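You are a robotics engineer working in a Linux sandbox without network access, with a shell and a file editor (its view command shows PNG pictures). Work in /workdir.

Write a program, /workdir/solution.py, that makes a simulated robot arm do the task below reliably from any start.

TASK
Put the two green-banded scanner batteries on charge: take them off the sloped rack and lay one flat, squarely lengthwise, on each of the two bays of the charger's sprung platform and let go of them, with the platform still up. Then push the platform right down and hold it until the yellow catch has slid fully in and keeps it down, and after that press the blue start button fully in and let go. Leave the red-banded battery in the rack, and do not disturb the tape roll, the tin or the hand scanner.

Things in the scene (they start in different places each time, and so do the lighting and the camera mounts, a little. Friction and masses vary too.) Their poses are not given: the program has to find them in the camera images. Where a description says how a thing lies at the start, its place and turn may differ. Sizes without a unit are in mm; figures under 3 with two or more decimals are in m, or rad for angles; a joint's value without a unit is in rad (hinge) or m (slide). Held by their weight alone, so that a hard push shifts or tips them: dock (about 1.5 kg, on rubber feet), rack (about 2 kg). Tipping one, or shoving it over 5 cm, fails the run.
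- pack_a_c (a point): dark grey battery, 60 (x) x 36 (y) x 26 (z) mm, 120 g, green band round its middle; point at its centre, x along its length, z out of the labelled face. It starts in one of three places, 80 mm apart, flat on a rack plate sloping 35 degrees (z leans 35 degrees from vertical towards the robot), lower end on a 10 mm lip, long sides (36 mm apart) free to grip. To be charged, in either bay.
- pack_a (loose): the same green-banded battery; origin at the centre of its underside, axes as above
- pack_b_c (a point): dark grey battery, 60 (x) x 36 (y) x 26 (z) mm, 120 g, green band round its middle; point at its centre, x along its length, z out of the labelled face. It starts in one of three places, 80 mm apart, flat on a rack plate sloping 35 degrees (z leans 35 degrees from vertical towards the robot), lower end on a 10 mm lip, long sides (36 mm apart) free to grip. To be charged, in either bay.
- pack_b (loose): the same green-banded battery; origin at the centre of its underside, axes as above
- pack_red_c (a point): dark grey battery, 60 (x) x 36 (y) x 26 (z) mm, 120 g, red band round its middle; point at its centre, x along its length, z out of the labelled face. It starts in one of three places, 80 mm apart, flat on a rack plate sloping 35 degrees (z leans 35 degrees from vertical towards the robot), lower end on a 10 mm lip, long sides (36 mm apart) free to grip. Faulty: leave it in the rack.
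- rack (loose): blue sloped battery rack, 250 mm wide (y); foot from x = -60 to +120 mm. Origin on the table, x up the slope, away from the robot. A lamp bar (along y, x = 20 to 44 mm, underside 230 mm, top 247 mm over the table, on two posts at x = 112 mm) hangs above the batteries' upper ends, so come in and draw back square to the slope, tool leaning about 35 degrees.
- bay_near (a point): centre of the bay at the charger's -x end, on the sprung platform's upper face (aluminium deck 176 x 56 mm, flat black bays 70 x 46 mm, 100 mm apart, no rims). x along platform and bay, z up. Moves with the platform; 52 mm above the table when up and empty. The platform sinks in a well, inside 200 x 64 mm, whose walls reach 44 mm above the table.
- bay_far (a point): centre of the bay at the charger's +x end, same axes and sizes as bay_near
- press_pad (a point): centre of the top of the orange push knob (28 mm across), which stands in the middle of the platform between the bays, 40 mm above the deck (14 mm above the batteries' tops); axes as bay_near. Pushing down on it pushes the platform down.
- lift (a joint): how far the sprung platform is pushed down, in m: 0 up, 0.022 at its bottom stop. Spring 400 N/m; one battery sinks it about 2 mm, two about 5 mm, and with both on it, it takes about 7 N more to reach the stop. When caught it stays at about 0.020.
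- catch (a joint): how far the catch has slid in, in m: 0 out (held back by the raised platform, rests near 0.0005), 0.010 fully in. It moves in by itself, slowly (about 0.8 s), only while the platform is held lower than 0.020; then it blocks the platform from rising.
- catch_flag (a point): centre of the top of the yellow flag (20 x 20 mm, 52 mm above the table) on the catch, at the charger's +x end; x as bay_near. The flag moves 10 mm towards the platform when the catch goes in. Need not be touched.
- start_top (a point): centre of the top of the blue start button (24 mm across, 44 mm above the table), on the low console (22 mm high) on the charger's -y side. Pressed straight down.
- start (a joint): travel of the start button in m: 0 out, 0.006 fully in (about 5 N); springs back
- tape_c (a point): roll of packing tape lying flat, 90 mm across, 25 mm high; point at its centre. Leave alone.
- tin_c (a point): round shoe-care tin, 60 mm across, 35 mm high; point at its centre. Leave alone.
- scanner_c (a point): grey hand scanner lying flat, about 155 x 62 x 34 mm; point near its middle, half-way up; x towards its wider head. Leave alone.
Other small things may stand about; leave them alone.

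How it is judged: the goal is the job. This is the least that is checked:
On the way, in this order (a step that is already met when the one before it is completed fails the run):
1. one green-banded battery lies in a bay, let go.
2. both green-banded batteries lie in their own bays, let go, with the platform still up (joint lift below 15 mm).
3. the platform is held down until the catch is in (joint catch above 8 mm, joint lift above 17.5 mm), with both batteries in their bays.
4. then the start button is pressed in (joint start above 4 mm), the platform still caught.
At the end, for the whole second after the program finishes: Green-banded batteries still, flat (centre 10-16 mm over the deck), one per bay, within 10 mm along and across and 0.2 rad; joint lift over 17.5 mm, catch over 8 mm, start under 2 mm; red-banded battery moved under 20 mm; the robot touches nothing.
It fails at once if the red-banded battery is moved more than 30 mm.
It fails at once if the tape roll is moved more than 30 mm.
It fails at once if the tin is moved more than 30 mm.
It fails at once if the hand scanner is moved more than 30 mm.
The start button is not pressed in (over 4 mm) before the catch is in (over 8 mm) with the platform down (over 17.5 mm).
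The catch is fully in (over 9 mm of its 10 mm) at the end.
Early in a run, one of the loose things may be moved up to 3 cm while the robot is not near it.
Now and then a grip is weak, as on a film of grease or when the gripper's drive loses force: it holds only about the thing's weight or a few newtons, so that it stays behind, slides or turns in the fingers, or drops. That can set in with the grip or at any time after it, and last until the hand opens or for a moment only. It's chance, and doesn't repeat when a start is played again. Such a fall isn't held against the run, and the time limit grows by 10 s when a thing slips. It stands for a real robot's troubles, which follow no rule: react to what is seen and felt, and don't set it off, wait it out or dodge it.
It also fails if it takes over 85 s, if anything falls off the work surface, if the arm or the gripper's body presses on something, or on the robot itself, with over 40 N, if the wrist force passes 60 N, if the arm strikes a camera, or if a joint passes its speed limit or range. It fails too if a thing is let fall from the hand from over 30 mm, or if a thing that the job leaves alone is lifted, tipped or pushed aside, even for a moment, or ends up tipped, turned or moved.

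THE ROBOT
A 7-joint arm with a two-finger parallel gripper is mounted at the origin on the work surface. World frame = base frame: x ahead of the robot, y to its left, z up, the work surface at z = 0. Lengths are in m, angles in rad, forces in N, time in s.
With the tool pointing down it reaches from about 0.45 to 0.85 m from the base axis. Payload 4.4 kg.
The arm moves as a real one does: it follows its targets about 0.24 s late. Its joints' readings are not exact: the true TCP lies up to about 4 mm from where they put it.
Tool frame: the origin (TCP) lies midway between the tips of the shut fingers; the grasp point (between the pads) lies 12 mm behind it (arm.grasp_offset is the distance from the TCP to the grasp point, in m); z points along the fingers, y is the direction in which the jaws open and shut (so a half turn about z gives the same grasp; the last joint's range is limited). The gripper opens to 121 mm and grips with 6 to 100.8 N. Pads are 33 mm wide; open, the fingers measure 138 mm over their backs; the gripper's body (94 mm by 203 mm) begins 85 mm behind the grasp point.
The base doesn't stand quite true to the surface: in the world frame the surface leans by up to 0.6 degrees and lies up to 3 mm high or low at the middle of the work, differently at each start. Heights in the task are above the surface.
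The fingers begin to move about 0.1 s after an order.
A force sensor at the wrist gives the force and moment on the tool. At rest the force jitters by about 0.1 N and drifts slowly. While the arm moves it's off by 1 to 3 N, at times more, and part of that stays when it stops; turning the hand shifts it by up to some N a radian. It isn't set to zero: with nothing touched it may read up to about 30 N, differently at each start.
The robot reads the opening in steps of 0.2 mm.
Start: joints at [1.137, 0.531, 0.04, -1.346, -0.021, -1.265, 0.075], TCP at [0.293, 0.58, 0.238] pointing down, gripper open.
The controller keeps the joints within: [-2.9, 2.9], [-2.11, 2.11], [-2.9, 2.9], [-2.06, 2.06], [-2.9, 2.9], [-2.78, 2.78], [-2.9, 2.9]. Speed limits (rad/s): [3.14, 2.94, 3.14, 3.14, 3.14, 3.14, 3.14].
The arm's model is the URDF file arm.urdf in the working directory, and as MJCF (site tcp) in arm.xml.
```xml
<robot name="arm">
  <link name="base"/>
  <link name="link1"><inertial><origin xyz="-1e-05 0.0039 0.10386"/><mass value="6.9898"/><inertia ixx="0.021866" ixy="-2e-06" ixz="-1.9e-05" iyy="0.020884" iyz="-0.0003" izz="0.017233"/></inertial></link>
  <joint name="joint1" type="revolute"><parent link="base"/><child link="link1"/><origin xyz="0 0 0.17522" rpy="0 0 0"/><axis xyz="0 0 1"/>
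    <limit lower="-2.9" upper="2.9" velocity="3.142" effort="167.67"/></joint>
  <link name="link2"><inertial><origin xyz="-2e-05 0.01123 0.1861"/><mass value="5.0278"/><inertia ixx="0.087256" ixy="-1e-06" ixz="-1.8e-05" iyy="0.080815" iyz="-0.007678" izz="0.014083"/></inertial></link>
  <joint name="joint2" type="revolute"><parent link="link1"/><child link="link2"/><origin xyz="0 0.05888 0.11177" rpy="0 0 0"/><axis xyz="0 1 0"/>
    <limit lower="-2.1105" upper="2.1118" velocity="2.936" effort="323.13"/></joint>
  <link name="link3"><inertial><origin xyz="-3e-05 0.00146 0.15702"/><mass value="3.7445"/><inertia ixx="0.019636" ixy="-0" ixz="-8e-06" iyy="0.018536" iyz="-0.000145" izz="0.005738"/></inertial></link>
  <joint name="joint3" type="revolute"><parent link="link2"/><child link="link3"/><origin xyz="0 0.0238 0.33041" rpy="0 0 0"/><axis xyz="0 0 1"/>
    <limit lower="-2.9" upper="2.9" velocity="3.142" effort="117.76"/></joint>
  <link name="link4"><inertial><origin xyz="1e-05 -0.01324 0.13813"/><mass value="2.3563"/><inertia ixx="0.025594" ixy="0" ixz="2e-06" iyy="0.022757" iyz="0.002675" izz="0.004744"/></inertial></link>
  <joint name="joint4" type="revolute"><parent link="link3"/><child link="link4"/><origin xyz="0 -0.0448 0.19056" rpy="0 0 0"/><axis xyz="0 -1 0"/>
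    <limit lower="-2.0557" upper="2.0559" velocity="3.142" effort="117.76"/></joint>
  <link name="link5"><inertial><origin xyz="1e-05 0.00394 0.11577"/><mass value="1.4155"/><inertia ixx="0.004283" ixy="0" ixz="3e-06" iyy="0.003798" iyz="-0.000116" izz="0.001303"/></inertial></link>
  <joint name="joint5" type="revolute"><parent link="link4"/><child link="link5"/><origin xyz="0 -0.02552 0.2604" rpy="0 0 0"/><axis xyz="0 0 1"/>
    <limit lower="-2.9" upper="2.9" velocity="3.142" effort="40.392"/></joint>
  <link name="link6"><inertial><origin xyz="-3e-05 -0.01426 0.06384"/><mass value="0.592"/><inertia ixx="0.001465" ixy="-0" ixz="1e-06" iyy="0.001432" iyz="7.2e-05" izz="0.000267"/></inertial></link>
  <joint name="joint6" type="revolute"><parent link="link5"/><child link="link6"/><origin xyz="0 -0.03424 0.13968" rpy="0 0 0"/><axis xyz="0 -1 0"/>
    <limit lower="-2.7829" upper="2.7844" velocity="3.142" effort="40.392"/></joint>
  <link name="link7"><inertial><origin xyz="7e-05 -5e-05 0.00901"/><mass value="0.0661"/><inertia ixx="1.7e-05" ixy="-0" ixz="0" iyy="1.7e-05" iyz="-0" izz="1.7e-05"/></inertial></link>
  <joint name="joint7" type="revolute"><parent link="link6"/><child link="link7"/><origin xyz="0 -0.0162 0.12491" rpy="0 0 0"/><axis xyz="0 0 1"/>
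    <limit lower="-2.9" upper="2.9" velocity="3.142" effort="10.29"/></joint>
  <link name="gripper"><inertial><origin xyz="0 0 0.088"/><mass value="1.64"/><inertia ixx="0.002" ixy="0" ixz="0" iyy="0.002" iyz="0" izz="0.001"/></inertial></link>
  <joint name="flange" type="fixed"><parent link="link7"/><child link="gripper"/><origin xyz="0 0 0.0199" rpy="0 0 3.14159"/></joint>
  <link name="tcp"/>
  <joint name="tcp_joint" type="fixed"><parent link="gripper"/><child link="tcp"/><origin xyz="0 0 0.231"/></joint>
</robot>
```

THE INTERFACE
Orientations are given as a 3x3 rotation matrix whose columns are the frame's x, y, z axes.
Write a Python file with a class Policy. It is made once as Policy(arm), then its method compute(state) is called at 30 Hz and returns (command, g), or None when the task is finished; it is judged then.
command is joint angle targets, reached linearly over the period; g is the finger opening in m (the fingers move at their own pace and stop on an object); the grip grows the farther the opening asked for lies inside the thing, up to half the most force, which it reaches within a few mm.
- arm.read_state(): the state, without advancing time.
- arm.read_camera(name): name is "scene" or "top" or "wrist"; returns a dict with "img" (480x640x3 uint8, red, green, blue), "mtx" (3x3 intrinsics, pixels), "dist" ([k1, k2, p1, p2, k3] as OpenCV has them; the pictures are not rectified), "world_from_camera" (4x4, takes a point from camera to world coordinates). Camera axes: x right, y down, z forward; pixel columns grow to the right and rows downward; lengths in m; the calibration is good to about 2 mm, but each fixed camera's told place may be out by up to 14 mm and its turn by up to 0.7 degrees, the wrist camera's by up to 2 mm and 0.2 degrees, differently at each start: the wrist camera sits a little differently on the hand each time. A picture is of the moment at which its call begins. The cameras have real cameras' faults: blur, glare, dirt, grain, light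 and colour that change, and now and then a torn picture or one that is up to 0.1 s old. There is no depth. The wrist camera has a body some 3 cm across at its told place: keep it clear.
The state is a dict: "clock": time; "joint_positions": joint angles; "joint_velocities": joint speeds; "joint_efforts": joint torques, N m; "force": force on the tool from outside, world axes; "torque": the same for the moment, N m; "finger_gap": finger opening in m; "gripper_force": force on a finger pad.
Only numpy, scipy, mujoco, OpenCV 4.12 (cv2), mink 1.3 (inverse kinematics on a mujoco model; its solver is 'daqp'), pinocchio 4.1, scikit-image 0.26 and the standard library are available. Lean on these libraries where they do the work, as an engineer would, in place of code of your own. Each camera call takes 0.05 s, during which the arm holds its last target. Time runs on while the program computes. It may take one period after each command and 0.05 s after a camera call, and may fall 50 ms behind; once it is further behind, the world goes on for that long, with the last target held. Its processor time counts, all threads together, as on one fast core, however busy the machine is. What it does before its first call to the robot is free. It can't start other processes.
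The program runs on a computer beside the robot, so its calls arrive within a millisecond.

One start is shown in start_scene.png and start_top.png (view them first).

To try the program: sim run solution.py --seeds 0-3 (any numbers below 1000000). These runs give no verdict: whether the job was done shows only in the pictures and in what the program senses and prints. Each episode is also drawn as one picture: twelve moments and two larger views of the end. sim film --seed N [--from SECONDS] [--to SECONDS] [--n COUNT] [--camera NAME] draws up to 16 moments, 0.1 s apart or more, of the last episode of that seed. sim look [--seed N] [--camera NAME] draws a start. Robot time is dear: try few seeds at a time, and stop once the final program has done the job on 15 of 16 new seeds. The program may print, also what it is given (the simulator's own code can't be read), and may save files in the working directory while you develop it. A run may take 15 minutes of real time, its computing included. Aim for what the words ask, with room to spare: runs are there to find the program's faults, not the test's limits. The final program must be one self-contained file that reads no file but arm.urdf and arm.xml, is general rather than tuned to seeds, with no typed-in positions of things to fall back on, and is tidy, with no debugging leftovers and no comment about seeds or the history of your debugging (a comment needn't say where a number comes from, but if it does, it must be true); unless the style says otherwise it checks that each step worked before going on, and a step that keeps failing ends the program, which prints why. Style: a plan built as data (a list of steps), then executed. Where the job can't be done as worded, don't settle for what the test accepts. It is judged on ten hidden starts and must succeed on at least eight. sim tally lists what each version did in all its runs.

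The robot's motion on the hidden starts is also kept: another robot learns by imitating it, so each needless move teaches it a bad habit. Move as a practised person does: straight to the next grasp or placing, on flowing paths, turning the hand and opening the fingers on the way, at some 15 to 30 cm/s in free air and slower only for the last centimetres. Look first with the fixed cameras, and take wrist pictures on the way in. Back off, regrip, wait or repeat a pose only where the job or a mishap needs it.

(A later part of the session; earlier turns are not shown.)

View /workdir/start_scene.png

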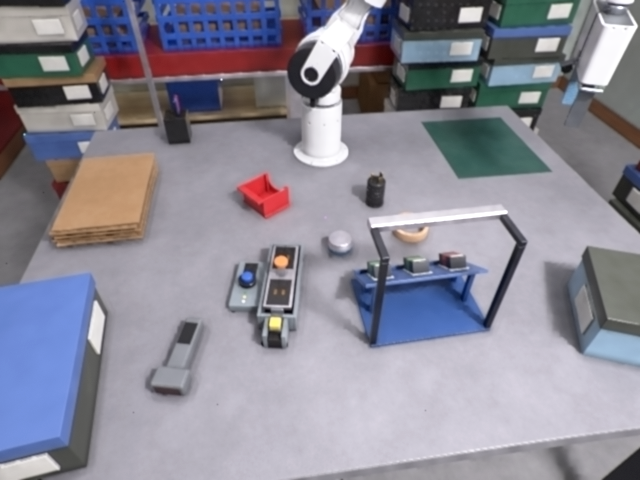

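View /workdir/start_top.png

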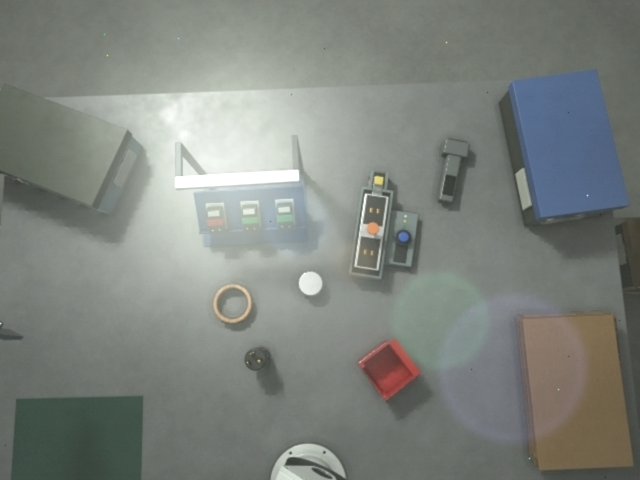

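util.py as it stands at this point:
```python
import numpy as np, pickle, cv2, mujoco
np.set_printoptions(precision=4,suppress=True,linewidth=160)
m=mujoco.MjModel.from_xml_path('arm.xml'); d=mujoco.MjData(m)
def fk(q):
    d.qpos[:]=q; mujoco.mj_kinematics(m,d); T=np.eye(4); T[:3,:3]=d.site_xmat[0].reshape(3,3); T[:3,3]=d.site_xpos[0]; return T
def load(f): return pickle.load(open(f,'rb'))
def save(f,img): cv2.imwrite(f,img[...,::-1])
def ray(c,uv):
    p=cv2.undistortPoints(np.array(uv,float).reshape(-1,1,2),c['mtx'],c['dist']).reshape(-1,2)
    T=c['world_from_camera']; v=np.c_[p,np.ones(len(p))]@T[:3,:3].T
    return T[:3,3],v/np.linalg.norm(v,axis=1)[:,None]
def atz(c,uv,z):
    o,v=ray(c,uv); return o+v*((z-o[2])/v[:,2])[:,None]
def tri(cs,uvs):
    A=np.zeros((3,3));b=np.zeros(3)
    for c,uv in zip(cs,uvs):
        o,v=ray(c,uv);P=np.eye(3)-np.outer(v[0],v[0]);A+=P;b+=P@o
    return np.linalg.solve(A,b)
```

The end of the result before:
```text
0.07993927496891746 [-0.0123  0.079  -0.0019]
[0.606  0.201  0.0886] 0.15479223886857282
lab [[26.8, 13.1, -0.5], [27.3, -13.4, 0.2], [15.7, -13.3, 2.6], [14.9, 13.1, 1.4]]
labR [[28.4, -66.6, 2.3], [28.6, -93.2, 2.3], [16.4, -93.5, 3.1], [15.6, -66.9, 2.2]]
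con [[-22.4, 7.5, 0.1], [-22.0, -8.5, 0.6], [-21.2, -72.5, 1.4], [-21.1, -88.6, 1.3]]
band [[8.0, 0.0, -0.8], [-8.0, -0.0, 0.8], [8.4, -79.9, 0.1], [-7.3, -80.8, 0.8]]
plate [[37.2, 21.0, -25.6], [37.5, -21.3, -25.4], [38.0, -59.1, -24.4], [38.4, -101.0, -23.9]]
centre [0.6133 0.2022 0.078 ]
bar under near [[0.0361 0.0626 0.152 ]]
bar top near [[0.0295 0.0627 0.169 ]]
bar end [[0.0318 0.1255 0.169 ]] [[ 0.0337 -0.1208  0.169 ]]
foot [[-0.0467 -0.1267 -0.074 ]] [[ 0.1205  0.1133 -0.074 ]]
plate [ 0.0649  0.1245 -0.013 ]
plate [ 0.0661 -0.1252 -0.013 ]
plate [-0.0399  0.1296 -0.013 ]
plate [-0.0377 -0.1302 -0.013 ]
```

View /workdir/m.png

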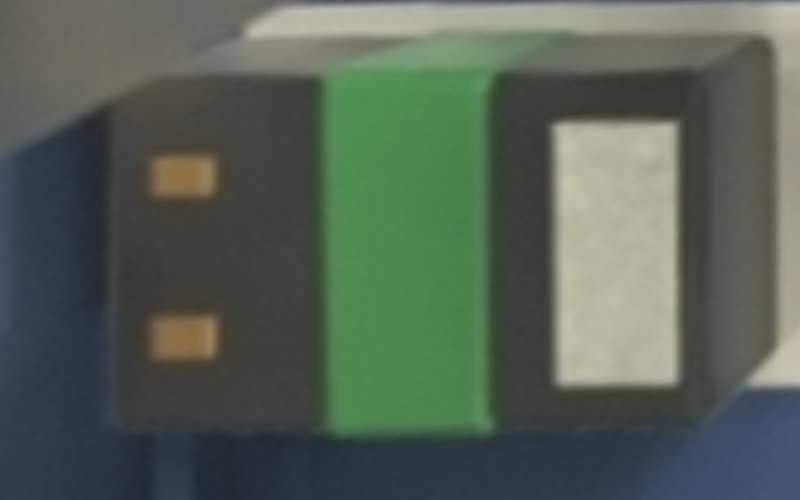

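```bash
cd /workdir; cat > solution.py <<'E'
"""Put the two green-banded batteries on the charger, latch its platform and press start.

The job is the list PLAN at the end of the file, which Policy works through. A fixed camera
finds the rack and the charger roughly; wrist pictures taken on the way in refine every pose
by fitting a model's edges. Each step checks its result. A failed step is tried again after
its remedy, and one that keeps failing ends the program.

Poses are 4x4 matrices, lengths are in m. The "hand" frame is the tool frame turned half
round its x axis, so its z points back up the fingers and its x towards the wrist camera.
A "pack" is a battery; its frame is at its centre, x along it, z out of the labelled face.
"""
import itertools
import os
from collections import Counter, deque
from typing import Callable, NamedTuple

import cv2
import mink
import mujoco
import numpy as np
from scipy.spatial.transform import Rotation

cv2.setNumThreads(1)


# ---------------------------------------------------------------- geometry

def frame(xyz=(0, 0, 0), yaw=0.0, pitch=0.0, roll=0.0):
    """Pose from a place and angles. A positive pitch raises the x axis."""
    pose = np.eye(4)
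    pose[:3, :3] = Rotation.from_euler("ZYX", [yaw, -pitch, roll]).as_matrix()
    pose[:3, 3] = xyz
    return pose


def coordinates(pose):
    """The inverse of frame(): x, y, z, yaw, pitch, roll."""
    return np.r_[pose[:3, 3], np.arctan2(pose[1, 0], pose[0, 0]),
                 np.arcsin(np.clip(pose[2, 0], -1, 1)), np.arctan2(pose[2, 1], pose[2, 2])]


def nudge(twist):
    """Pose from a shift and a rotation vector."""
    pose = np.eye(4)
    pose[:3, :3] = cv2.Rodrigues(np.asarray(twist[3:], float))[0]
    pose[:3, 3] = twist[:3]
    return pose


def difference(start, end):
    """The twist that takes start to end, in start's axes."""
    step = np.linalg.inv(start) @ end
    return np.r_[step[:3, 3], cv2.Rodrigues(step[:3, :3])[0].ravel()]


def shifted(pose, shift):
    """The pose moved along the world's axes."""
    moved = pose.copy()
    moved[:3, 3] += shift
    return moved


def raised(pose, height):
    return shifted(pose, (0, 0, height))


def backed(pose, distance):
    """The pose moved along its own z axis."""
    return shifted(pose, distance * pose[:3, 2])


def place_points(pose, points):
    """Points (n, 3) taken through a pose, or through each of a stack of poses."""
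    return points @ np.swapaxes(pose[..., :3, :3], -1, -2) + pose[..., None, :3, 3]


def box_points(low, high, spacing=np.inf):
    """A grid of points filling a box; by default just its corners."""
    axes = [np.linspace(a, b, int((b - a) / spacing) + 2) for a, b in zip(low, high)]
    return np.array(list(itertools.product(*axes)))


HALF_TURNS = [np.diag(signs + (1.0,)) for signs in
              ((1, 1, 1), (-1, -1, 1), (1, -1, -1), (-1, 1, -1))]
HAND_FROM_TOOL = HALF_TURNS[2]


def half_turn_towards(pack, wanted):
    """The half turn (or none) that brings a pack's axes closest to those of another pose."""
    return max(HALF_TURNS, key=lambda turn: np.sum((pack @ turn)[:3, :3] * wanted[:3, :3]))


# ---------------------------------------------------------------- the things' own dimensions

PACK_HALF = np.array([0.030, 0.018, 0.013])
BAND_HALF = 0.008
PACK_CORNERS = box_points(-PACK_HALF, PACK_HALF)
PACK_CLOUD = box_points(-PACK_HALF, PACK_HALF, 0.01)

SLOPE = np.radians(35)
SLOTS = [frame((-0.010, y, 0.079), pitch=SLOPE) for y in (0.08, 0.0, -0.08)]
RACK_CLOUD = np.vstack(
    [box_points((0.020, -0.125, 0.230), (0.044, 0.125, 0.247), 0.02),                # lamp bar
     box_points((-0.060, -0.125, 0.005), (0.120, 0.125, 0.006), 0.015),              # foot
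     place_points(SLOTS[1], box_points((-0.038, -0.125, -0.019), (0.065, 0.125, -0.013), 0.012)),
     place_points(SLOTS[1], box_points((-0.038, -0.125, -0.004), (-0.031, 0.125, -0.003), 0.012))]
    + [box_points(low, high, 0.02) + (0, y, 0) for y in (-0.12, 0.12) for low, high in
       (((0.105, -0.007, 0.0), (0.119, 0.007, 0.247)),                               # posts
        ((0.044, -0.007, 0.230), (0.105, 0.007, 0.247)))])                           # their arms

# The charger's frame lies on the table under the knob, x towards the catch.
DECK_HEIGHT = 0.052
BAY_X = (-0.050, 0.050)
KNOB_HEIGHT = DECK_HEIGHT + 0.040
FLAG = np.array([0.124, 0.0, 0.052])
BUTTON = np.array([0.0, -0.075, 0.044])
SINK_PER_PACK = 0.0026
LIFT_AT_STOP = 0.022
LIFT_CAUGHT = 0.020
CATCH_TRAVEL = 0.010
BUTTON_TRAVEL = 0.006
KNOB_CORNERS = box_points((-0.014, -0.014, DECK_HEIGHT), (0.014, 0.014, KNOB_HEIGHT))
CHARGER_CLOUD = np.vstack([
    box_points((-0.106, -0.038, 0.0), (0.106, 0.038, 0.044), 0.012),                 # well
    box_points((0.106, -0.021, 0.0), (0.150, 0.021, 0.052), 0.012),                  # catch
    box_points((-0.050, -0.105, 0.0), (0.072, -0.038, 0.022), 0.012),                # console
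    box_points(BUTTON - (0.012, 0.012, 0.02), BUTTON + (0.012, 0.012, 0.0), 0.012),
    box_points(KNOB_CORNERS[0], KNOB_CORNERS[-1], 0.012)])

# Boxes in the hand frame, as (lowest corner, highest corner).
BODY_BOX = ((-0.047, -0.102, 0.096), (0.047, 0.102, 0.231))
CAMERA_BOX = ((0.058, -0.042, 0.190), (0.100, 0.0, 0.235))
LOAD_BOX = ((-0.031, -0.019, -0.010), (0.031, 0.019, 0.020))
FINGER_THICKNESS = 0.0085


def finger_boxes(gap):
    inner, outer = gap / 2, gap / 2 + FINGER_THICKNESS
    return [((-0.0165, inner, 0.0), (0.0165, outer, 0.096)),
            ((-0.0165, -outer, 0.0), (0.0165, -inner, 0.096))]


def clearance(hand, boxes, cloud):
    """Least distance from the hand's boxes to a cloud of points and to the table."""
    local = place_points(np.linalg.inv(hand), cloud)
    least = np.inf
    for low, high in np.array(boxes):
        outside = np.abs(local - (low + high) / 2) - (high - low) / 2
        distance = np.linalg.norm(np.maximum(outside, 0), axis=1) + np.minimum(outside.max(1), 0)
        lowest = hand[2, 3] + np.minimum(hand[2, :3] * low, hand[2, :3] * high).sum()
        least = min(least, distance.min(), lowest)
    return least


# ---------------------------------------------------------------- edge models

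# A colour is a mix of red, green and blue that is greater on the thing than beside it.
LIGHT = (1 / 3, 1 / 3, 1 / 3)
DARK = (-1 / 3, -1 / 3, -1 / 3)
GREEN = (-0.5, 1.0, -0.5)
RED = (1.0, -0.5, -0.5)
BLUE = (-0.5, -0.5, 1.0)
ORANGE = (1.0, 0.0, -1.0)
YELLOW = (0.5, 0.5, -1.0)
UP = np.array([0.0, 0.0, 1.0])


class Edges(NamedTuple):
    """Points on a thing's edges. A marking has one face twice; an outline has two faces."""
    point: np.ndarray
    along: np.ndarray
    outward: np.ndarray
    face: np.ndarray
    other_face: np.ndarray
    colour: np.ndarray
    trust: np.ndarray

    @classmethod
    def of(cls, rows):
        return cls(*(np.array(column, float) for column in zip(*rows)))

    def facing(self, eye):
        """Which points can be seen from a place (or several) given in the thing's frame."""
        sight = eye[..., None, :] - self.point
        sight /= np.linalg.norm(sight, axis=-1, keepdims=True)
        first, second = (sight * self.face).sum(-1), (sight * self.other_face).sum(-1)
        marking = (self.face == self.other_face).all(-1)
        return np.where(marking, first > 0.25, (first > 0) != (second > 0))


def line(middle, reach, outward, faces, colour, trust=1.0, spacing=0.004):
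    """Edge points from middle - reach to middle + reach, staying off the corners."""
    length = 2 * np.linalg.norm(reach)
    count = max(1, round(length / spacing) - 1)
    unit = outward / np.linalg.norm(outward)
    return [(middle + share * reach, 2 * reach / length, unit, *faces, colour, trust)
            for share in np.linspace(-1, 1, count + 2)[1:-1]]


def patch(centre, half_x, half_y, colour, trust=1.0, spacing=0.004):
    """The border of a rectangle that faces up."""
    x, y = np.array([half_x, 0, 0]), np.array([0, half_y, 0])
    return [row for out, reach in ((x, y), (-x, y), (y, x), (-y, x))
            for row in line(np.add(centre, out), reach, out, (UP, UP), colour, trust, spacing)]


def disc(centre, radius, colour):
    """The border of a circle that faces up."""
    rays = [np.array([np.cos(a), np.sin(a), 0]) for a in np.arange(0, 2 * np.pi, np.pi / 8)]
    return [(centre + radius * ray, np.cross(UP, ray), ray, UP, UP, colour, 1.0) for ray in rays]


def pack_edges(band):
    x, y, z = np.diag(PACK_HALF)
    unit = {axis: np.eye(3)[axis] for axis in range(3)}
    band_x = BAND_HALF * unit[0]
    rows = patch(z + (0.021, 0, 0), 0.006, 0.013, LIGHT, spacing=0.003)
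    for side in (-1, 1):
        rows += patch(z + (-0.022, side * 0.008, 0), 0.003, 0.002, ORANGE, spacing=0.002)
    for a, b in itertools.product((-1, 1), repeat=2):
        face_y, face_z = a * unit[1], b * unit[2]
        rows += line(b * z + a * band_x, y, a * x, (face_z, face_z), band)
        rows += line(a * y + b * band_x, z, b * x, (face_y, face_y), band)
        rows += line(a * y + b * z, band_x, face_y + face_z, (face_y, face_z), band, 0.7)
        for end in (-1, 1):
            rows += line(a * y + b * z + end * (x + band_x) / 2, (x - band_x) / 2,
                         face_y + face_z, (face_y, face_z), DARK, 0.3, 0.005)
        rows += line(a * x + b * z, y, a * unit[0] + face_z, (a * unit[0], face_z), DARK, 0.3, 0.006)
        rows += line(b * x + a * y, z, b * unit[0] + face_y, (b * unit[0], face_y), DARK, 0.3, 0.006)
    return Edges.of(rows)


def charger_edges(lift):
    deck = DECK_HEIGHT - lift
    rows = patch(FLAG, 0.010, 0.010, YELLOW) + disc(BUTTON, 0.0115, BLUE)
    rows += disc((KNOB_HEIGHT - lift) * UP, 0.0135, ORANGE)
    rows += patch(deck * UP, 0.088, 0.028, LIGHT, 0.4, 0.012)
    for x in BAY_X:
        rows += patch((x, 0, deck), 0.035, 0.023, DARK, 0.7, 0.008)
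        for y in (-0.008, 0.008):
            rows += patch((x, y, deck), 0.006, 0.003, ORANGE)
    return Edges.of(rows)


PACK_EDGES = {GREEN: pack_edges(GREEN), RED: pack_edges(RED)}
CHARGER_EDGES = [charger_edges(packs * SINK_PER_PACK) for packs in range(3)]
FLAG_EDGES = Edges.of(patch(FLAG, 0.010, 0.010, YELLOW, spacing=0.002))

# How far a fit may stray from its guess: x, y, z and turns about them, in the thing's axes.
LYING = np.array([0.03, 0.03, 0.005, 0.02, 0.02, 0.3])
STANDING = np.array([0.03, 0.03, 0.003, 0.004, 0.004, 0.2])
IN_FINGERS = np.array([0.01, 0.002, 0.004, 0.01, 0.08, 0.02])
FREE = np.array([0.02, 0.02, 0.02, 0.25, 0.25, 0.25])
SLIDING = np.array([0.02, 0.002, 1e-4, 1e-4, 1e-4, 1e-4])


# ---------------------------------------------------------------- pictures

class Fit(NamedTuple):
    pose: np.ndarray
    share: float    # of the edge points in view that were found where the model puts them
    support: float  # their number, counted by trust

    @property
    def good(self):
        return self.share > 0.55 and self.support > 14


class Picture:
    """One camera picture, with the means to find things in it."""

    def __init__(self, shot):
        self.lens, self.camera = shot["mtx"], shot["world_from_camera"]
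        self.eye = self.camera[:3, 3]
        image = shot["img"]
        if np.any(shot["dist"]):
            image = cv2.undistort(image, self.lens, shot["dist"])
        self.rgb = cv2.GaussianBlur(cv2.medianBlur(image, 3).astype(np.float32), (0, 0), 0.8)
        self.brightness = float(self.rgb[::8, ::8].mean())
        self.in_view = np.zeros(image.shape[:2], np.uint8)
        self.in_view[4:-4, 4:-4] = 1

    def project(self, points):
        local = (points - self.eye) @ self.camera[:3, :3]
        flat = local[..., :2] / np.maximum(local[..., 2:], 1e-3)
        return flat * self.lens.diagonal()[:2] + self.lens[:2, 2]

    def at_height(self, pixel, height):
        """The point at a given height that is seen at a pixel."""
        ray = self.camera[:3, :3] @ np.linalg.solve(self.lens, np.r_[pixel, 1.0])
        return self.eye + ray * (height - self.eye[2]) / ray[2]

    def pixels_across(self, size, point):
        return self.lens[0, 0] * size / np.linalg.norm(point - self.eye)

    def hide(self, corners):
        """Rule out whatever lies behind a convex thing."""
        hull = cv2.convexHull(np.clip(self.project(corners), -5000, 5000).astype(np.int32))
        cv2.fillConvexPoly(self.in_view, hull, 0)
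        cv2.polylines(self.in_view, [hull], True, 0, 5)

    @staticmethod
    def read(image, pixels):
        """An image's values at a two-dimensional array of pixels; zero outside it."""
        return cv2.remap(image, pixels.astype(np.float32), None, cv2.INTER_LINEAR)

    def sees(self, pixels):
        return self.read(self.in_view, np.round(pixels)) > 0

    def stain(self, colour, size):
        """Half-size map of how much each place looks like a coloured spot `size` pixels across."""
        red, green, blue = cv2.split(self.rgb[::2, ::2])
        excess = {GREEN: lambda: green - np.maximum(red, blue),
                  RED: lambda: red - np.maximum(green, blue),
                  BLUE: lambda: blue - np.maximum(red, green),
                  ORANGE: lambda: red - (green + blue) / 2,
                  YELLOW: lambda: np.minimum(red, green) - blue}[colour]()
        excess = cv2.GaussianBlur(np.maximum(excess, 0), (0, 0), 0.7) / self.brightness
        width = 2 * int(0.55 * size) + 3
        spots = cv2.morphologyEx(excess, cv2.MORPH_TOPHAT, np.ones((width, width), np.uint8))
        return cv2.GaussianBlur(spots * self.in_view[::2, ::2], (0, 0), size / 7)

    @staticmethod
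    def peaks(stain, size, count):
        """The pixels of a stain map's strongest spots."""
        width = 2 * int(size / 2) + 1
        top = stain == cv2.dilate(stain, np.ones((width, width), np.uint8))
        rows, columns = np.nonzero(top & (stain > max(0.015, 0.1 * stain.max())))
        order = np.argsort(-stain[rows, columns])[:count]
        return 2.0 * np.c_[columns, rows][order]

    def spot(self, layouts, centre, radius, yaws):
        """Find an upright thing from its coloured marks, within a radius of a centre.

        A layout is a list of (colour, point); all start with the same colour. Returns the
        pose, the best layout's index and the strength of its faintest mark.
        """
        size = self.pixels_across(0.022, centre)
        stains = {colour: self.stain(colour, size) for colour, _ in layouts[0]}
        turns = Rotation.from_euler("Z", yaws[:, None]).as_matrix()
        best, found = -np.inf, (None, None, 0.0)
        for pixel in self.peaks(stains[layouts[0][0][0]], size, 25):
            for index, layout in enumerate(layouts):
                anchor = layout[0][1]
                seen = self.at_height(pixel, anchor[2] + centre[2])
                if np.linalg.norm((seen - centre)[:2]) > radius:
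                    continue
                origins = seen - turns @ anchor
                strength = np.vstack([
                    self.read(stains[colour], self.project(origins + turns @ point)[None] / 2)
                    for colour, point in layout])
                score = np.log(strength + 0.01).sum(0)
                k = score.argmax()
                if score[k] > best:
                    best, found = score[k], (frame(origins[k], yaws[k]), index, strength[:, k].min())
        return found

    def band_spots(self, colour, near):
        size = self.pixels_across(0.022, near)
        return self.peaks(self.stain(colour, size), size, 6)

    def on_band(self, poses, pixel):
        """Pack poses (n, 4, 4) slid level until what shows of the band is centred on a pixel."""
        poses = poses.copy()
        ray = self.at_height(pixel, 0.0) - self.eye
        towards_eye = -(ray / np.linalg.norm(ray)) @ poses[:, :3, :3]
        area = np.abs(towards_eye) * (0, PACK_HALF[2], PACK_HALF[1])
        local = np.sign(towards_eye) * PACK_HALF * area / (area.sum(1, keepdims=True) + 1e-9)
        offset = np.einsum("nij,nj->ni", poses[:, :3, :3], local)
        height = poses[:, 2, 3] + offset[:, 2]
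        poses[:, :3, 3] = self.eye + ray * ((height - self.eye[2]) / ray[2])[:, None] - offset
        return poses

    def likeliest(self, edges, poses, count):
        """The few of many poses at which the edges' two sides differ most as they should."""
        eyes = np.einsum("nji,nj->ni", poses[:, :3, :3], self.eye - poses[:, :3, 3])
        inner, outer = (self.project(place_points(poses, edges.point + side * edges.outward))
                        for side in (-0.003, 0.003))
        weight = edges.trust * edges.facing(eyes) * self.sees(inner) * self.sees(outer)
        inside, outside = self.read(self.rgb, inner), self.read(self.rgb, outer)
        level = (inside + outside).mean(-1) / 2 + 0.1 * self.brightness
        contrast = ((inside - outside) * edges.colour).sum(-1) / level
        score = (weight * (np.tanh(3 * contrast) - 0.3)).sum(1) / (weight.sum(1) + 20)
        return poses[np.argsort(-score)[:count]]

    def edge_offsets(self, edges, pose, reach):
        """For each edge point in view: where it is, the way across it in the picture, how many
        pixels that way the edge was found, and how clear the edge is (0 to 1)."""
        points = place_points(pose, edges.point)
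        pixels = self.project(points)
        along = self.project(points + 1e-3 * edges.along @ pose[:3, :3].T) - pixels
        outward = self.project(points + 1e-3 * edges.outward @ pose[:3, :3].T) - pixels
        across = along[:, ::-1] * (1, -1) / (np.linalg.norm(along, axis=1, keepdims=True) + 1e-9)
        across *= np.sign((across * outward).sum(1))[:, None]
        steps = np.arange(-reach - 2, reach + 3)
        samples = pixels[:, None] + steps[:, None] * across[:, None]
        open_to_view = self.sees(samples)
        used = edges.facing((self.eye - pose[:3, 3]) @ pose[:3, :3]) & open_to_view[:, reach + 2]
        rgb = self.read(self.rgb, samples)
        profile = (rgb * edges.colour[:, None]).sum(-1)
        profile /= rgb.mean((1, 2))[:, None] + 0.1 * self.brightness
        fall = (profile[:, :-2] - profile[:, 2:]) * (open_to_view[:, :-2] & open_to_view[:, 2:])
        k = 1 + (fall[:, 1:-1] * (1 - 0.5 * (steps[2:-2] / reach) ** 2)).argmax(1)
        before, peak, after = (fall[np.arange(len(k)), k + j] for j in (-1, 0, 1))
        fraction = (after - before) / (2 * np.maximum(2 * peak - before - after, 1e-6))
        offset = steps[k + 1] + np.clip(fraction, -0.5, 0.5)
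        return used, pixels, across, offset, np.clip((peak - 0.02) / 0.06, 0, 1)

    def fit(self, edges, guess, freedom, reaches=(10, 7, 4, 3)):
        """Move a model from a guess until its edges lie on those in the picture."""
        twist = np.zeros(6)
        for reach in reaches:
            pose = guess @ nudge(twist)
            used, pixels, across, offset, clarity = self.edge_offsets(edges, pose, reach)
            probes = np.array([guess @ nudge(twist + 1e-4 * axis) for axis in np.eye(6)])
            slope = ((self.project(place_points(probes, edges.point)) - pixels) * across).sum(-1).T / 1e-4
            change = np.zeros(6)
            for spread in (reach / 2, reach / 3, reach / 4):
                miss = offset - slope @ change
                weight = used * edges.trust * clarity / (1 + (miss / spread) ** 2) ** 2 / max(1.5, spread) ** 2
                change = np.linalg.solve((slope.T * weight) @ slope + np.diag(freedom ** -2),
                                         (slope.T * weight) @ offset - twist / freedom ** 2)
            twist += change
        pose = guess @ nudge(twist)
        used, _, _, offset, clarity = self.edge_offsets(edges, pose, 5)
        support = (used * edges.trust * (clarity > 0.2) * (np.abs(offset) < 1.8)).sum()
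        return Fit(pose, support / max((used * edges.trust).sum(), 1.0), support)

    def best_fit(self, edges, guesses, freedom, count):
        fits = [self.fit(edges, guess, freedom) for guess in self.likeliest(edges, guesses, count)]
        return max(fits, key=lambda fit: fit.share ** 2 * fit.support)


class Belief:
    """Where a thing is thought to be: the median of its last three sightings, which outvotes
    a stale or torn picture."""

    def __init__(self, pose):
        self.pose = pose
        self.sightings = deque(maxlen=3)

    def add(self, pose):
        self.sightings.append(pose)
        if len(self.sightings) == 3:
            pose = pose @ nudge(np.median([difference(pose, p) for p in self.sightings], axis=0))
        self.pose = pose


CHARGER_MARKS = [[(ORANGE, KNOB_HEIGHT * UP), (YELLOW, FLAG), (BLUE, BUTTON)]]
BAND_TOPS = [backed(slot, PACK_HALF[2])[:3, 3] for slot in SLOTS]
RACK_MARKS = [[(RED, BAND_TOPS[red])] + [(GREEN, BAND_TOPS[k]) for k in range(3) if k != red]
              for red in range(3)]
SLIPPED_GRIPS = np.array([frame((x, 0, z), pitch=pitch)
                          for x in np.arange(-0.024, 0.025, 0.004)
                          for z in np.arange(-0.021, 0.008, 0.007)
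                          for pitch in np.radians(np.arange(-60, 61, 15))])
FALLEN_TURNS = np.array([frame(yaw=yaw, pitch=pitch, roll=roll)
                         for yaw in np.radians(np.arange(0, 360, 12))
                         for pitch, roll in np.radians(
                             [(0, 0), (0, 90), (0, 180), (0, 270), (90, 0), (-90, 0),
                              (35, 0), (-35, 0), (35, 90), (35, 180), (35, 270),
                              (0, 35), (0, -35), (0, 145), (0, 215)])])


# ---------------------------------------------------------------- motion

TRAVEL, APPROACH, CLOSE_IN, CREEP = 0.26, 0.14, 0.06, 0.008   # m/s
TURN_RATE = 0.9                                               # rad/s
ELBOW_SWING = -0.9     # joint 3: with the elbow out, the leaning hand reaches a near rack


class Leg(NamedTuple):
    """A stretch of a route. Its goal is a function, so that it follows the latest sighting."""
    goal: Callable
    speed: float


class Path:
    """A lead point runs along the route; the hand's target is a moving average of its trail,
    which rounds the corners and eases starts and stops."""
    STEP = 1 / 60
    WINDOW = np.hanning(26)[1:-1] / np.hanning(26).sum()
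    LAG = 0.1   # s: the target is given this much early, against the arm's lag

    def __init__(self, hand):
        self.stop_at(hand)

    def stop_at(self, hand):
        self.lead = coordinates(hand)
        self.trail = deque([self.lead] * (len(self.WINDOW) + 1), maxlen=len(self.WINDOW) + 1)
        self.follow([])

    def follow(self, legs):
        self.legs = deque(legs)
        self.arrived = not legs

    @property
    def head(self):
        return frame(self.lead[:3], *self.lead[3:])

    def advance(self, duration):
        goal = coordinates(self.legs[0].goal()) if self.legs else self.lead
        for _ in range(round(duration / self.STEP)):
            if self.legs:
                rest = goal - self.lead
                needed = max(np.linalg.norm(rest[:3]) / self.legs[0].speed,
                             np.linalg.norm(rest[3:]) / TURN_RATE)
                self.lead = self.lead + rest * self.STEP / max(needed, self.STEP)
                if needed <= self.STEP and len(self.legs) > 1:
                    self.legs.popleft()
                    goal = coordinates(self.legs[0].goal())
                elif needed <= self.STEP:
                    self.arrived = True
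            self.trail.append(self.lead)
        trail = np.array(self.trail)
        now, before = self.WINDOW @ trail[1:], self.WINDOW @ trail[:-1]
        target = now + (now - before) * self.LAG / self.STEP
        return frame(target[:3], *target[3:])


class Kinematics:
    JOINT_SPEED = 1.8   # rad/s

    def __init__(self):
        folder = os.path.dirname(os.path.abspath(__file__))
        path = "arm.xml" if os.path.exists("arm.xml") else os.path.join(folder, "arm.xml")
        model = mujoco.MjModel.from_xml_path(path)
        self.arm = mink.Configuration(model)
        self.reach = mink.FrameTask("tcp", "site", 1.0, 0.3, lm_damping=0.1)
        self.posture = mink.PostureTask(model, cost=1e-4 + 4e-3 * np.eye(7)[2])
        self.limits = [mink.ConfigurationLimit(model, min_distance_from_limits=0.03)]

    def hand(self, joints):
        self.arm.update(joints)
        return self.arm.get_transform_frame_to_world("tcp", "site").as_matrix() @ HAND_FROM_TOOL

    def solve(self, hand, joints, elbow, rounds=2):
        self.arm.update(joints)
        self.reach.set_target(mink.SE3.from_matrix(hand @ HAND_FROM_TOOL))
        self.posture.set_target(np.r_[joints[:2], elbow, joints[3:]])
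        for _ in range(rounds):
            change = mink.solve_ik(self.arm, [self.reach, self.posture], 1.0, "daqp", 1e-7,
                                   limits=self.limits)
            self.arm.integrate_inplace(change, 1.0)
        return self.arm.q

    def step(self, hand, joints, elbow, duration):
        change = self.solve(hand, joints, elbow) - joints
        return joints + change / max(1.0, np.abs(change).max() / (self.JOINT_SPEED * duration))


# ---------------------------------------------------------------- the job

PERIOD = 1 / 30
LOOK_EVERY = 0.18            # s between wrist pictures
TRIES = 4
OPEN_MARGIN = 0.013          # between each finger and the pack, on the way in and out
SQUEEZE = 0.010              # the opening asked for lies this far inside the pack
TIP_BELOW_CENTRE = 0.005     # of the fingertips in a grasp
GREATEST_LEAN = np.radians(30)
OVER_BAY = 0.060             # a carried pack clears the knob at this height over the deck
KNOB_ROOM = 0.0015           # packs are laid this much further from the knob than mid-bay


class Failed(Exception):
    """A step did not work; the message says why."""


class Policy:
    def __init__(self, arm):
        self.arm = arm
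        self.kinematics = Kinematics()
        self.rack = self.charger = self.red = self.red_slot = None
        self.packs = []          # beliefs about the green packs; pack i goes to bay i
        self.seated = set()
        self.grip = None         # belief about the held pack's pose in the hand frame
        self.joints = None
        self.program = self.execute(PLAN)

    # ------------------------------------------------------------ running the plan

    def compute(self, state):
        self.sense(state)
        if self.joints is None:
            self.joints = np.array(state["joint_positions"])
            self.opening = state["finger_gap"]
            self.path = Path(self.hand)
            self.elbow, self.swing = self.joints[2], 0.0
            self.commanded_at = self.looked_at = self.clock - PERIOD
        try:
            next(self.program)
        except StopIteration:
            return None
        now = self.arm.read_state()["clock"]
        duration = float(np.clip(now - self.commanded_at, PERIOD, 0.09))
        self.commanded_at = now
        self.swing = min(1.0, self.swing + duration / 1.6)
        elbow = self.elbow + (ELBOW_SWING - self.elbow) * (1 - np.cos(np.pi * self.swing)) / 2
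        self.joints = self.kinematics.step(self.path.advance(duration), self.joints, elbow, duration)
        return self.joints, self.opening

    def sense(self, state):
        self.clock, self.gap = state["clock"], state["finger_gap"]
        self.force, self.pad_force = np.array(state["force"]), state["gripper_force"]
        self.hand = self.kinematics.hand(np.array(state["joint_positions"]))

    def execute(self, plan):
        queue, failures = deque(plan), Counter()
        while queue:
            step = queue.popleft()
            try:
                yield from step.action(self, *step.arguments)
            except Failed as reason:
                failures[step.name] += 1
                print(f"{self.clock:.1f} s: '{step.name}' failed: {reason}")
                if failures[step.name] >= TRIES:
                    print(f"Giving up: '{step.name}' has failed {TRIES} times.")
                    return
                queue.extendleft(reversed([*step.remedy, step]))
        print(f"Done after {self.clock:.1f} s.")

    # ------------------------------------------------------------ moving

    def until(self, done, patience=np.inf, watch=()):
        """Let time pass, calling the watchers, until done(). Says whether that came in time."""
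        deadline = self.clock + patience
        while not done():
            if self.clock > deadline:
                return False
            for watcher in watch:
                watcher()
            yield
        return True

    def pause(self, seconds, watch=()):
        yield from self.until(lambda: False, seconds, watch)

    def go(self, legs, watch=()):
        """Run a route. Returns before the hand is at its end, so that the next flows on from it."""
        self.path.follow(legs)
        yield from self.until(lambda: self.path.arrived, watch=watch)

    def settle(self, within, watch=()):
        """Wait for the hand to come to the end of its route."""
        def there():
            return np.linalg.norm((self.hand - self.path.legs[-1].goal())[:3, 3]) < within
        if not (yield from self.until(there, 1.5, watch)):
            raise Failed("the hand did not get where it was sent")

    def rise(self, distance, watch=()):
        """Draw back along the fingers."""
        goal = backed(self.path.head, distance)
        yield from self.go([Leg(lambda: goal, APPROACH)], watch)

    def obstacles(self, but=None):
        packs = [self.red] + [pack for i, pack in enumerate(self.packs) if i != but]
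        return np.vstack([place_points(self.rack, RACK_CLOUD),
                          place_points(self.charger.pose, CHARGER_CLOUD)]
                         + [place_points(pack.pose, PACK_CLOUD) for pack in packs])

    def route(self, goal, but=None):
        """Legs to a goal: straight, or bowed just enough to keep clear of the rack and charger."""
        boxes = [BODY_BOX, CAMERA_BOX, *finger_boxes(self.opening)] + [LOAD_BOX] * bool(self.grip)
        cloud = self.obstacles(but)
        start, end = self.path.lead, coordinates(goal())

        def room(bow, share):
            at = start + share * (end - start)
            return clearance(frame(at[:3] + bow * (1 - abs(2 * share - 1)), *at[3:]), boxes, cloud)

        wanted = min(0.03, 0.8 * room(0, 0), 0.8 * room(0, 1))
        away = 0.6 * UP - 0.8 * self.rack[:3, 0]
        rooms = []
        for size in np.arange(0, 0.13, 0.02):
            rooms.append((min(room(size * away, share) for share in np.linspace(0.1, 0.9, 9)), size))
            if rooms[-1][0] >= wanted:
                break
        size = max(rooms)[1]
        middle = (start + end) / 2
        via = frame(middle[:3] + size * away, *middle[3:])
        return [Leg(lambda: via, TRAVEL)] * bool(size) + [Leg(goal, TRAVEL)]

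    def bump_guard(self, limit):
        """A watcher that stops the hand when the wrist force departs from its present value."""
        base = self.force

        def guard():
            if np.linalg.norm(self.force - base) > limit:
                self.path.stop_at(self.hand)
                raise Failed("the hand met something")
        return guard

    def push(self, surface, travel, force):
        """Push the shut fingers down on a sprung thing until it is felt at its stop."""
        yield from self.go([Leg(lambda: raised(surface(), 0.008), APPROACH)])
        base = self.force
        self.path.follow([Leg(lambda: raised(surface(), 0.002 - travel), CLOSE_IN),
                          Leg(lambda: raised(surface(), -0.008 - travel), CREEP)])
        felt = yield from self.until(lambda: (self.force - base)[2] > force, 3.0)
        self.path.stop_at(self.hand)
        depth = surface()[2, 3] - self.hand[2, 3]
        if not felt or depth < travel - 0.006:
            yield from self.rise(0.02 + max(depth, 0))
            raise Failed("it stopped too high" if felt else "no stop was felt")
        return base

    # ------------------------------------------------------------ looking

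    def picture(self, name="wrist"):
        self.sense(self.arm.read_state())
        picture = Picture(self.arm.read_camera(name))
        self.looked_at = self.clock
        if name == "wrist":
            for box in (BODY_BOX[0], BODY_BOX[1][:2] + (0.12,)), *finger_boxes(self.gap):
                picture.hide(place_points(self.hand, box_points(*box)))
        return picture

    def looker(self, *uses, when=lambda: True):
        """A watcher that takes a wrist picture now and then and hands it to each of the uses."""
        def look():
            if self.clock - self.looked_at >= LOOK_EVERY and when():
                picture = self.picture()
                for use in uses:
                    use(picture)
        return look

    def nearer_than(self, distance, goal):
        return lambda: np.linalg.norm((self.hand - goal())[:3, 3]) < distance

    def see_pack(self, picture, pack, colour=GREEN):
        """Fit a lying pack, starting from the band nearest to where it is expected."""
        spots = picture.band_spots(colour, pack.pose[:3, 3])
        guesses = [picture.on_band(pack.pose[None], spot)[0] for spot in spots]
        distances = [np.linalg.norm((guess - pack.pose)[:3, 3]) for guess in guesses]
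        for distance, k in sorted(zip(distances, range(len(guesses))))[:2]:
            if distance < 0.06:
                fit = picture.fit(PACK_EDGES[colour], guesses[k], LYING)
                if fit.good:
                    pack.add(fit.pose)
                    return True
        return False

    def see_rack(self, picture):
        """Fit the red pack, the only one of its kind, and carry the rack along with it."""
        before = self.red.pose
        if self.see_pack(picture, self.red, RED):
            shift = (self.red.pose - before)[:3, 3]
            self.rack = shifted(self.rack, shift)
            for pack in self.packs:
                if not pack.sightings and self.in_rack(shifted(pack.pose, shift)):
                    pack.pose = shifted(pack.pose, shift)

    def in_rack(self, pack):
        x, y, z = difference(self.rack @ SLOTS[1], pack)[:3]
        return abs(x) < 0.04 and abs(y) < 0.13 and abs(z) < 0.02

    def see_grip(self, picture):
        """Fit the held pack, which may have slid or turned in the fingers."""
        held = self.hand @ self.grip.pose
        fit = picture.fit(PACK_EDGES[GREEN], held, IN_FINGERS, (7, 4, 3))
        if fit.share < 0.7:
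            other = picture.best_fit(PACK_EDGES[GREEN], held @ SLIPPED_GRIPS, IN_FINGERS, 2)
            fit = other if other.support > 1.2 * fit.support else fit
        if fit.good:
            self.grip.add(np.linalg.inv(self.hand) @ fit.pose)
        picture.hide(place_points(self.hand @ self.grip.pose, PACK_CORNERS))

    def see_charger(self, picture):
        for index in self.seated:
            picture.hide(place_points(self.packs[index].pose, PACK_CORNERS))
        edges, guess = CHARGER_EDGES[len(self.seated)], self.charger.pose
        fit = picture.fit(edges, guess, STANDING) if self.charger.sightings else None
        if not (fit and fit.good):
            grid = np.arange(-0.045, 0.046, 0.005)
            guesses = np.array([shifted(guess, (x, y, 0)) for x in grid for y in grid])
            fit = picture.best_fit(edges, guesses, STANDING, 1)
        if fit.good:
            self.charger.add(fit.pose)

    def bay(self, index, sink):
        """The pose of a pack lying in a bay, with the platform sunk by so much."""
        x = BAY_X[index] + np.sign(BAY_X[index]) * KNOB_ROOM
        return self.charger.pose @ frame((x, 0, DECK_HEIGHT - sink + PACK_HALF[2]))

    # ------------------------------------------------------------ the steps

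    def survey(self):
        """Find the rack and the charger with the fixed cameras."""
        centre, yaws = np.array([0.6, 0.0, 0.0]), np.radians(np.arange(-75, 76, 1.5))
        rack = charger = (None, None, 0.0)
        for name in ("top", "top", "scene"):
            picture = self.picture(name)
            rack = max(rack, picture.spot(RACK_MARKS, centre, 0.5, yaws), key=lambda f: f[2])
            charger = max(charger, picture.spot(CHARGER_MARKS, centre, 0.5, yaws), key=lambda f: f[2])
            if min(rack[2], charger[2]) > 0.03:
                break
        if min(rack[2], charger[2]) < 0.01:
            raise Failed("the rack and the charger were not both seen")
        self.rack, red_slot, _ = rack
        self.charger = Belief(charger[0])
        self.packs = [Belief(self.rack @ slot) for slot in SLOTS]
        self.red = self.packs.pop(red_slot)
        yield

    def grasp_for(self, index):
        """A hand pose in the pack's frame, for gripping its long sides from above."""
        pack = self.packs[index].pose
        turn = half_turn_towards(pack, frame(yaw=np.arctan2(pack[1, 3], pack[0, 3])))
        slope = coordinates(pack @ turn)[4]
        lean = np.clip(slope, -GREATEST_LEAN, GREATEST_LEAN)
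        return turn, frame((0, 0, -TIP_BELOW_CENTRE), pitch=lean - slope)

    def pick(self, index):
        """Come in square to the pack, looking on the way, and grip it."""
        if self.grip:
            return
        pack = self.packs[index]
        pack.sightings.clear()
        self.seated.discard(index)
        turn, offset = self.grasp_for(index)
        width = 2 * PACK_HALF[1]

        def over(distance):
            return lambda: backed(pack.pose @ turn, distance) @ offset

        look = self.looker(self.see_rack, lambda picture: self.see_pack(picture, pack),
                           when=self.nearer_than(0.22, over(0.05)))
        self.opening = width + 2 * OPEN_MARGIN
        yield from self.go(self.route(over(0.085), index), [look])
        if not (yield from self.until(lambda: pack.sightings, 1.2, [look])):
            raise Failed("the pack is not where it was expected")
        guard = self.bump_guard(15.0)
        yield from self.go([Leg(over(0.015), APPROACH)], [look, guard])
        yield from self.go([Leg(over(0.0), CLOSE_IN)], [guard])
        yield from self.settle(0.003, [guard])
        self.opening = width - SQUEEZE
        yield from self.until(lambda: self.pad_force > 20, 0.9)
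        if self.pad_force < 20 or abs(self.gap - width) > 0.004:
            raise Failed(f"poor grip: {self.pad_force:.0f} N at {1000 * self.gap:.0f} mm")
        grip = np.linalg.inv(self.hand) @ pack.pose
        grip[1, 3] = 0.0
        self.grip = Belief(grip)
        self.way_out = over(0.055)()

    def check_grip(self):
        if self.gap < self.opening + SQUEEZE / 2:
            self.grip = None
            self.path.follow([])
            raise Failed("the pack slipped out of the fingers")

    def place(self, index):
        """Carry the held pack to its bay, lay it down and let go."""
        turn = half_turn_towards(self.grip.pose, np.eye(4))
        sink = SINK_PER_PACK * (len(self.seated) + 1)
        self.charger.sightings.clear()

        def over(height):
            return lambda: raised(self.bay(index, sink), height) @ np.linalg.inv(self.grip.pose @ turn)

        look = self.looker(self.see_grip, self.see_charger, when=self.nearer_than(0.2, over(OVER_BAY)))
        watch = [self.check_grip, look]
        yield from self.go([Leg(lambda: self.way_out, APPROACH)], watch)
        yield from self.go(self.route(over(OVER_BAY + sink), index), watch)
        if not (yield from self.until(lambda: self.charger.sightings, 1.2, watch)):
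            raise Failed("the charger was not seen")
        watch.append(self.bump_guard(10.0))
        yield from self.go([Leg(over(0.015), APPROACH), Leg(over(-0.001), CLOSE_IN)], watch)
        yield from self.settle(0.0015, watch)
        self.packs[index] = Belief(self.hand @ self.grip.pose)
        self.grip = None
        self.opening = 2 * (PACK_HALF[1] + OPEN_MARGIN)
        yield from self.until(lambda: self.gap > 2 * PACK_HALF[1] + 0.006, 1.0)
        self.seated.add(index)

    def confirm(self, index):
        """See, while drawing back, that the pack lies square in its bay."""
        pack = self.packs[index]
        look = self.looker(lambda picture: self.see_pack(picture, pack))
        yield from self.rise(0.050, [look])
        if not (yield from self.until(lambda: pack.sightings, 1.0, [look])):
            raise Failed("the pack is not to be seen in its bay")
        bay = self.bay(index, SINK_PER_PACK * len(self.seated))
        error = np.abs(difference(bay, pack.pose @ half_turn_towards(pack.pose, bay)))
        if np.any(error > (0.006, 0.006, 0.008, 0.15, 0.15, 0.12)):
            raise Failed("the pack lies askew")

    def latch(self):
        """Push the platform to its stop and hold it until the catch is seen to be in."""
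        def knob():
            return self.charger.pose @ frame((0, 0, KNOB_HEIGHT - 2 * SINK_PER_PACK))

        slid = deque([0.0], maxlen=2)

        def see_flag(picture):
            guesses = np.array([self.charger.pose @ frame((-x, 0, 0)) for x in np.arange(0, 0.011, 0.002)])
            fit = picture.best_fit(FLAG_EDGES, guesses, SLIDING, 1)
            if fit.good:
                slid.append(-difference(self.charger.pose, fit.pose)[0])
                self.dbg = slid[-1]

        self.opening = 0.0
        yield from self.go([Leg(lambda: raised(knob(), 0.018), TRAVEL)])
        yield from self.push(knob, LIFT_AT_STOP - 2 * SINK_PER_PACK, 11.0)
        self.path.stop_at(raised(self.hand, -0.0005))
        yield from self.pause(1.6, [self.looker(see_flag)])
        yield from self.rise(0.02)

    def press_start(self):
        """Press the start button fully in and let go."""
        def button():
            return self.charger.pose @ frame(BUTTON)

        yield from self.go([Leg(lambda: raised(button(), 0.04), TRAVEL)])
        yield from self.push(button, BUTTON_TRAVEL, 9.0)
        yield from self.pause(0.2)
        yield from self.rise(0.05)
        yield from self.settle(0.003)


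class Step(NamedTuple):
    name: str
    action: Callable
    arguments: tuple = ()
    remedy: tuple = ()   # the steps to take before this one is tried again


def charging(index, bay):
    pick = Step(f"pick the pack for the {bay} bay", Policy.pick, (index,))
    place = Step(f"lay it in the {bay} bay", Policy.place, (index,), (pick,))
    confirm = Step(f"check the {bay} bay", Policy.confirm, (index,), (pick, place))
    return [pick, place, confirm]


PLAN = [
    Step("find the rack and the charger", Policy.survey),
    *charging(0, "near"),
    *charging(1, "far"),
    Step("latch the platform", Policy.latch),
    Step("press start", Policy.press_start),
]
E
cat > off1.py <<'E'
from util import *
import solution as S, time, glob
centre, yaws = np.array([0.6, 0.0, 0.0]), np.radians(np.arange(-75, 76, 1.5))
for f in sorted(glob.glob('data/start*.pkl')):
  D=load(f)
  for n in('top','scene'):
    t=time.process_time();p=S.Picture(D[n][0]);r=p.spot(S.RACK_MARKS,centre,.5,yaws);c=p.spot(S.CHARGER_MARKS,centre,.5,yaws)
    print(f,n,S.coordinates(r[0])[[0,1,3]],r[1],'%.3f'%r[2],S.coordinates(c[0])[[0,1,3]],'%.3f'%c[2],'%.0fms'%(1e3*(time.process_time()-t)))
log,P=load('data/p1_2405.pkl')
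class A:
    def read_state(s): return s.c['st']
    def read_camera(s,n): return s.c
a=A();po=S.Policy(a);a.c=P[0];next(po.survey())
print([S.coordinates(p.pose) for p in po.packs],S.coordinates(po.charger.pose))
of=S.Picture.fit
def fit(s,*x,**k):
    r=of(s,*x,**k);print('     ',S.coordinates(r.pose),'%.2f %.0f'%r[1:]);return r
S.Picture.fit=fit
for i,c in enumerate(P):
    if c['cam']!='wrist' or i<6: continue
    a.c=c;t=time.process_time();p=po.picture();print(i,c['tag'])
    if i<16: po.see_rack(p);po.see_pack(p,po.packs[0]);po.see_pack(p,po.packs[1])
    else: po.see_charger(p)
    print('   %.0fms'%(1e3*(time.process_time()-t)))
    if i==22: save('m.png',c['img']//2+(p.in_view*60)[...,None])
E
OMP_NUM_THREADS=1 python off1.py
```

```text
data/start0.pkl top [0.6543 0.1412 0.1833] 1 0.281 [ 0.5259 -0.1577  0.2356] 0.554 38ms
data/start0.pkl scene [ 0.6314 -0.1779 -1.309 ] 2 0.020 [ 0.5521 -0.1818  0.2618] 0.383 30ms
data/start1.pkl top [0.6416 0.2301 0.3665] 2 0.281 [ 0.5119 -0.1547 -0.2618] 0.387 33ms
data/start1.pkl scene [0.6113 0.232  0.3665] 2 0.087 [ 0.4759 -0.153  -0.2356] 0.276 28ms
data/start2.pkl top [ 0.6384  0.1507 -0.0262] 1 0.248 [ 0.5316 -0.1612 -0.1309] 0.369 35ms
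data/start2.pkl scene [0.6364 0.1418 0.    ] 1 0.103 [ 0.5369 -0.1666 -0.1047] 0.410 36ms
data/start3.pkl top [0.6204 0.1454 0.1833] 0 0.289 [ 0.5336 -0.2394  0.0262] 0.363 38ms
data/start3.pkl scene [0.5513 0.0914 1.309 ] 0 0.000 [ 0.5437 -0.2278  0.0524] 0.374 42ms
data/start4.pkl top [0.6383 0.2089 0.1309] 2 0.353 [ 0.5464 -0.1489 -0.1833] 0.502 66ms
data/start4.pkl scene [ 0.6183 -0.1467  1.309 ] 0 0.018 [ 0.539  -0.143  -0.1833] 0.398 65ms
data/start5.pkl top [0.6749 0.1674 0.1571] 1 0.276 [ 0.5475 -0.2066 -0.2094] 0.473 79ms
data/start5.pkl scene [0.6715 0.1721 0.1833] 1 0.099 [0.6564 0.1678 0.733 ] 0.000 67ms
data/start6.pkl top [0.6344 0.1681 0.3142] 1 0.258 [ 0.4904 -0.1459 -0.0785] 0.524 66ms
data/start6.pkl scene [0.6404 0.1863 0.288 ] 1 0.056 [ 0.494  -0.1443 -0.0524] 0.193 63ms
data/start7.pkl top [0.6047 0.1802 0.5236] 2 0.226 [ 0.543  -0.2216  0.1571] 0.186 63ms
data/start7.pkl scene [0.589  0.1729 0.5236] 2 0.144 [ 0.5245 -0.22    0.1571] 0.343 51ms
data/start8.pkl top [0.5542 0.2545 0.4712] 2 0.312 [ 0.5215 -0.0893 -0.1309] 0.476 89ms
data/start8.pkl scene [0.5574 0.2537 0.4189] 2 0.008 [ 0.5121 -0.0748 -0.1309] 0.467 57ms
data/start9.pkl top [0.6499 0.1891 0.3665] 0 0.980 [ 0.4767 -0.0739  0.1309] 1.270 46ms
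data/start9.pkl scene [0.6833 0.17   0.3665] 0 0.149 [ 0.4951 -0.0717  0.1571] 0.309 51ms
[array([0.618 , 0.2869, 0.079 , 0.1309, 0.6109, 0.    ]), array([0.6284, 0.2076, 0.079 , 0.1309, 0.6109, 0.    ])] [ 0.5464 -0.1489  0.     -0.1833 -0.      0.    ]
6 mv
      [ 0.6055  0.2791  0.0796  0.1545  0.6115 -0.0152] 0.82 51
      [ 0.6173  0.2011  0.0808  0.1568  0.6088 -0.0156] 0.79 31
   32ms
7 mv
      [ 0.6291  0.1218  0.0789  0.1797  0.6103 -0.0334] 0.94 52
      [ 0.603   0.2806  0.0801  0.1811  0.6095 -0.0345] 0.79 50
      [ 0.6152  0.202   0.0813  0.1796  0.6048 -0.0321] 0.86 54
   38ms
8 mv
      [ 0.6277  0.1222  0.0791  0.1656  0.6102 -0.0262] 0.98 58
      [ 0.6018  0.2813  0.0793  0.165   0.6096 -0.0245] 0.99 58
      [ 0.6141  0.202   0.0807  0.1608  0.6044 -0.0217] 0.94 49
   40ms
9 r14
      [ 0.6273  0.1222  0.079   0.1676  0.6106 -0.0276] 0.98 56
      [ 0.6011  0.2812  0.0798  0.1599  0.6095 -0.0199] 0.98 46
      [ 0.6137  0.2021  0.0806  0.1636  0.6036 -0.0214] 0.95 45
   44ms
10 r14
      [ 0.6273  0.1223  0.0791  0.1674  0.6108 -0.0274] 0.98 56
      [ 0.6012  0.2813  0.0794  0.1594  0.6091 -0.0205] 0.98 46
      [ 0.6138  0.202   0.0802  0.1643  0.6025 -0.0223] 0.94 44
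   41ms
11 r5
   20ms
12 r5
   15ms
13 r8
   16ms
14 r8
   15ms
15 mv
      [ 0.6392  0.1356  0.0822  0.1594  0.6107 -0.0228] 0.26 12
   20ms
16 mv
      [ 0.5014 -0.1939  0.     -0.1833  0.      0.    ] 0.00 0
   31ms
17 mv
      [ 0.5512 -0.1477 -0.0002 -0.1438 -0.0001  0.    ] 0.87 16
   33ms
18 mv
      [ 0.5491 -0.144  -0.0018 -0.202  -0.0006 -0.0001] 0.77 42
   12ms
19 mv
      [ 0.5469 -0.1451 -0.0025 -0.1965 -0.0005 -0.0006] 1.00 79
   11ms
20 c12
      [ 0.5464 -0.1447 -0.001  -0.1875 -0.0005 -0.0006] 0.97 83
   11ms
21 c12
      [ 0.5464 -0.1448 -0.0009 -0.1873 -0.0006 -0.001 ] 0.97 83
   11ms
22 c3
      [ 0.5465 -0.1438 -0.0012 -0.188  -0.0004 -0.0005] 1.00 60
   10ms
23 c3
      [ 0.5465 -0.1438 -0.0011 -0.1885 -0.0004 -0.0004] 1.00 60
   11ms
```

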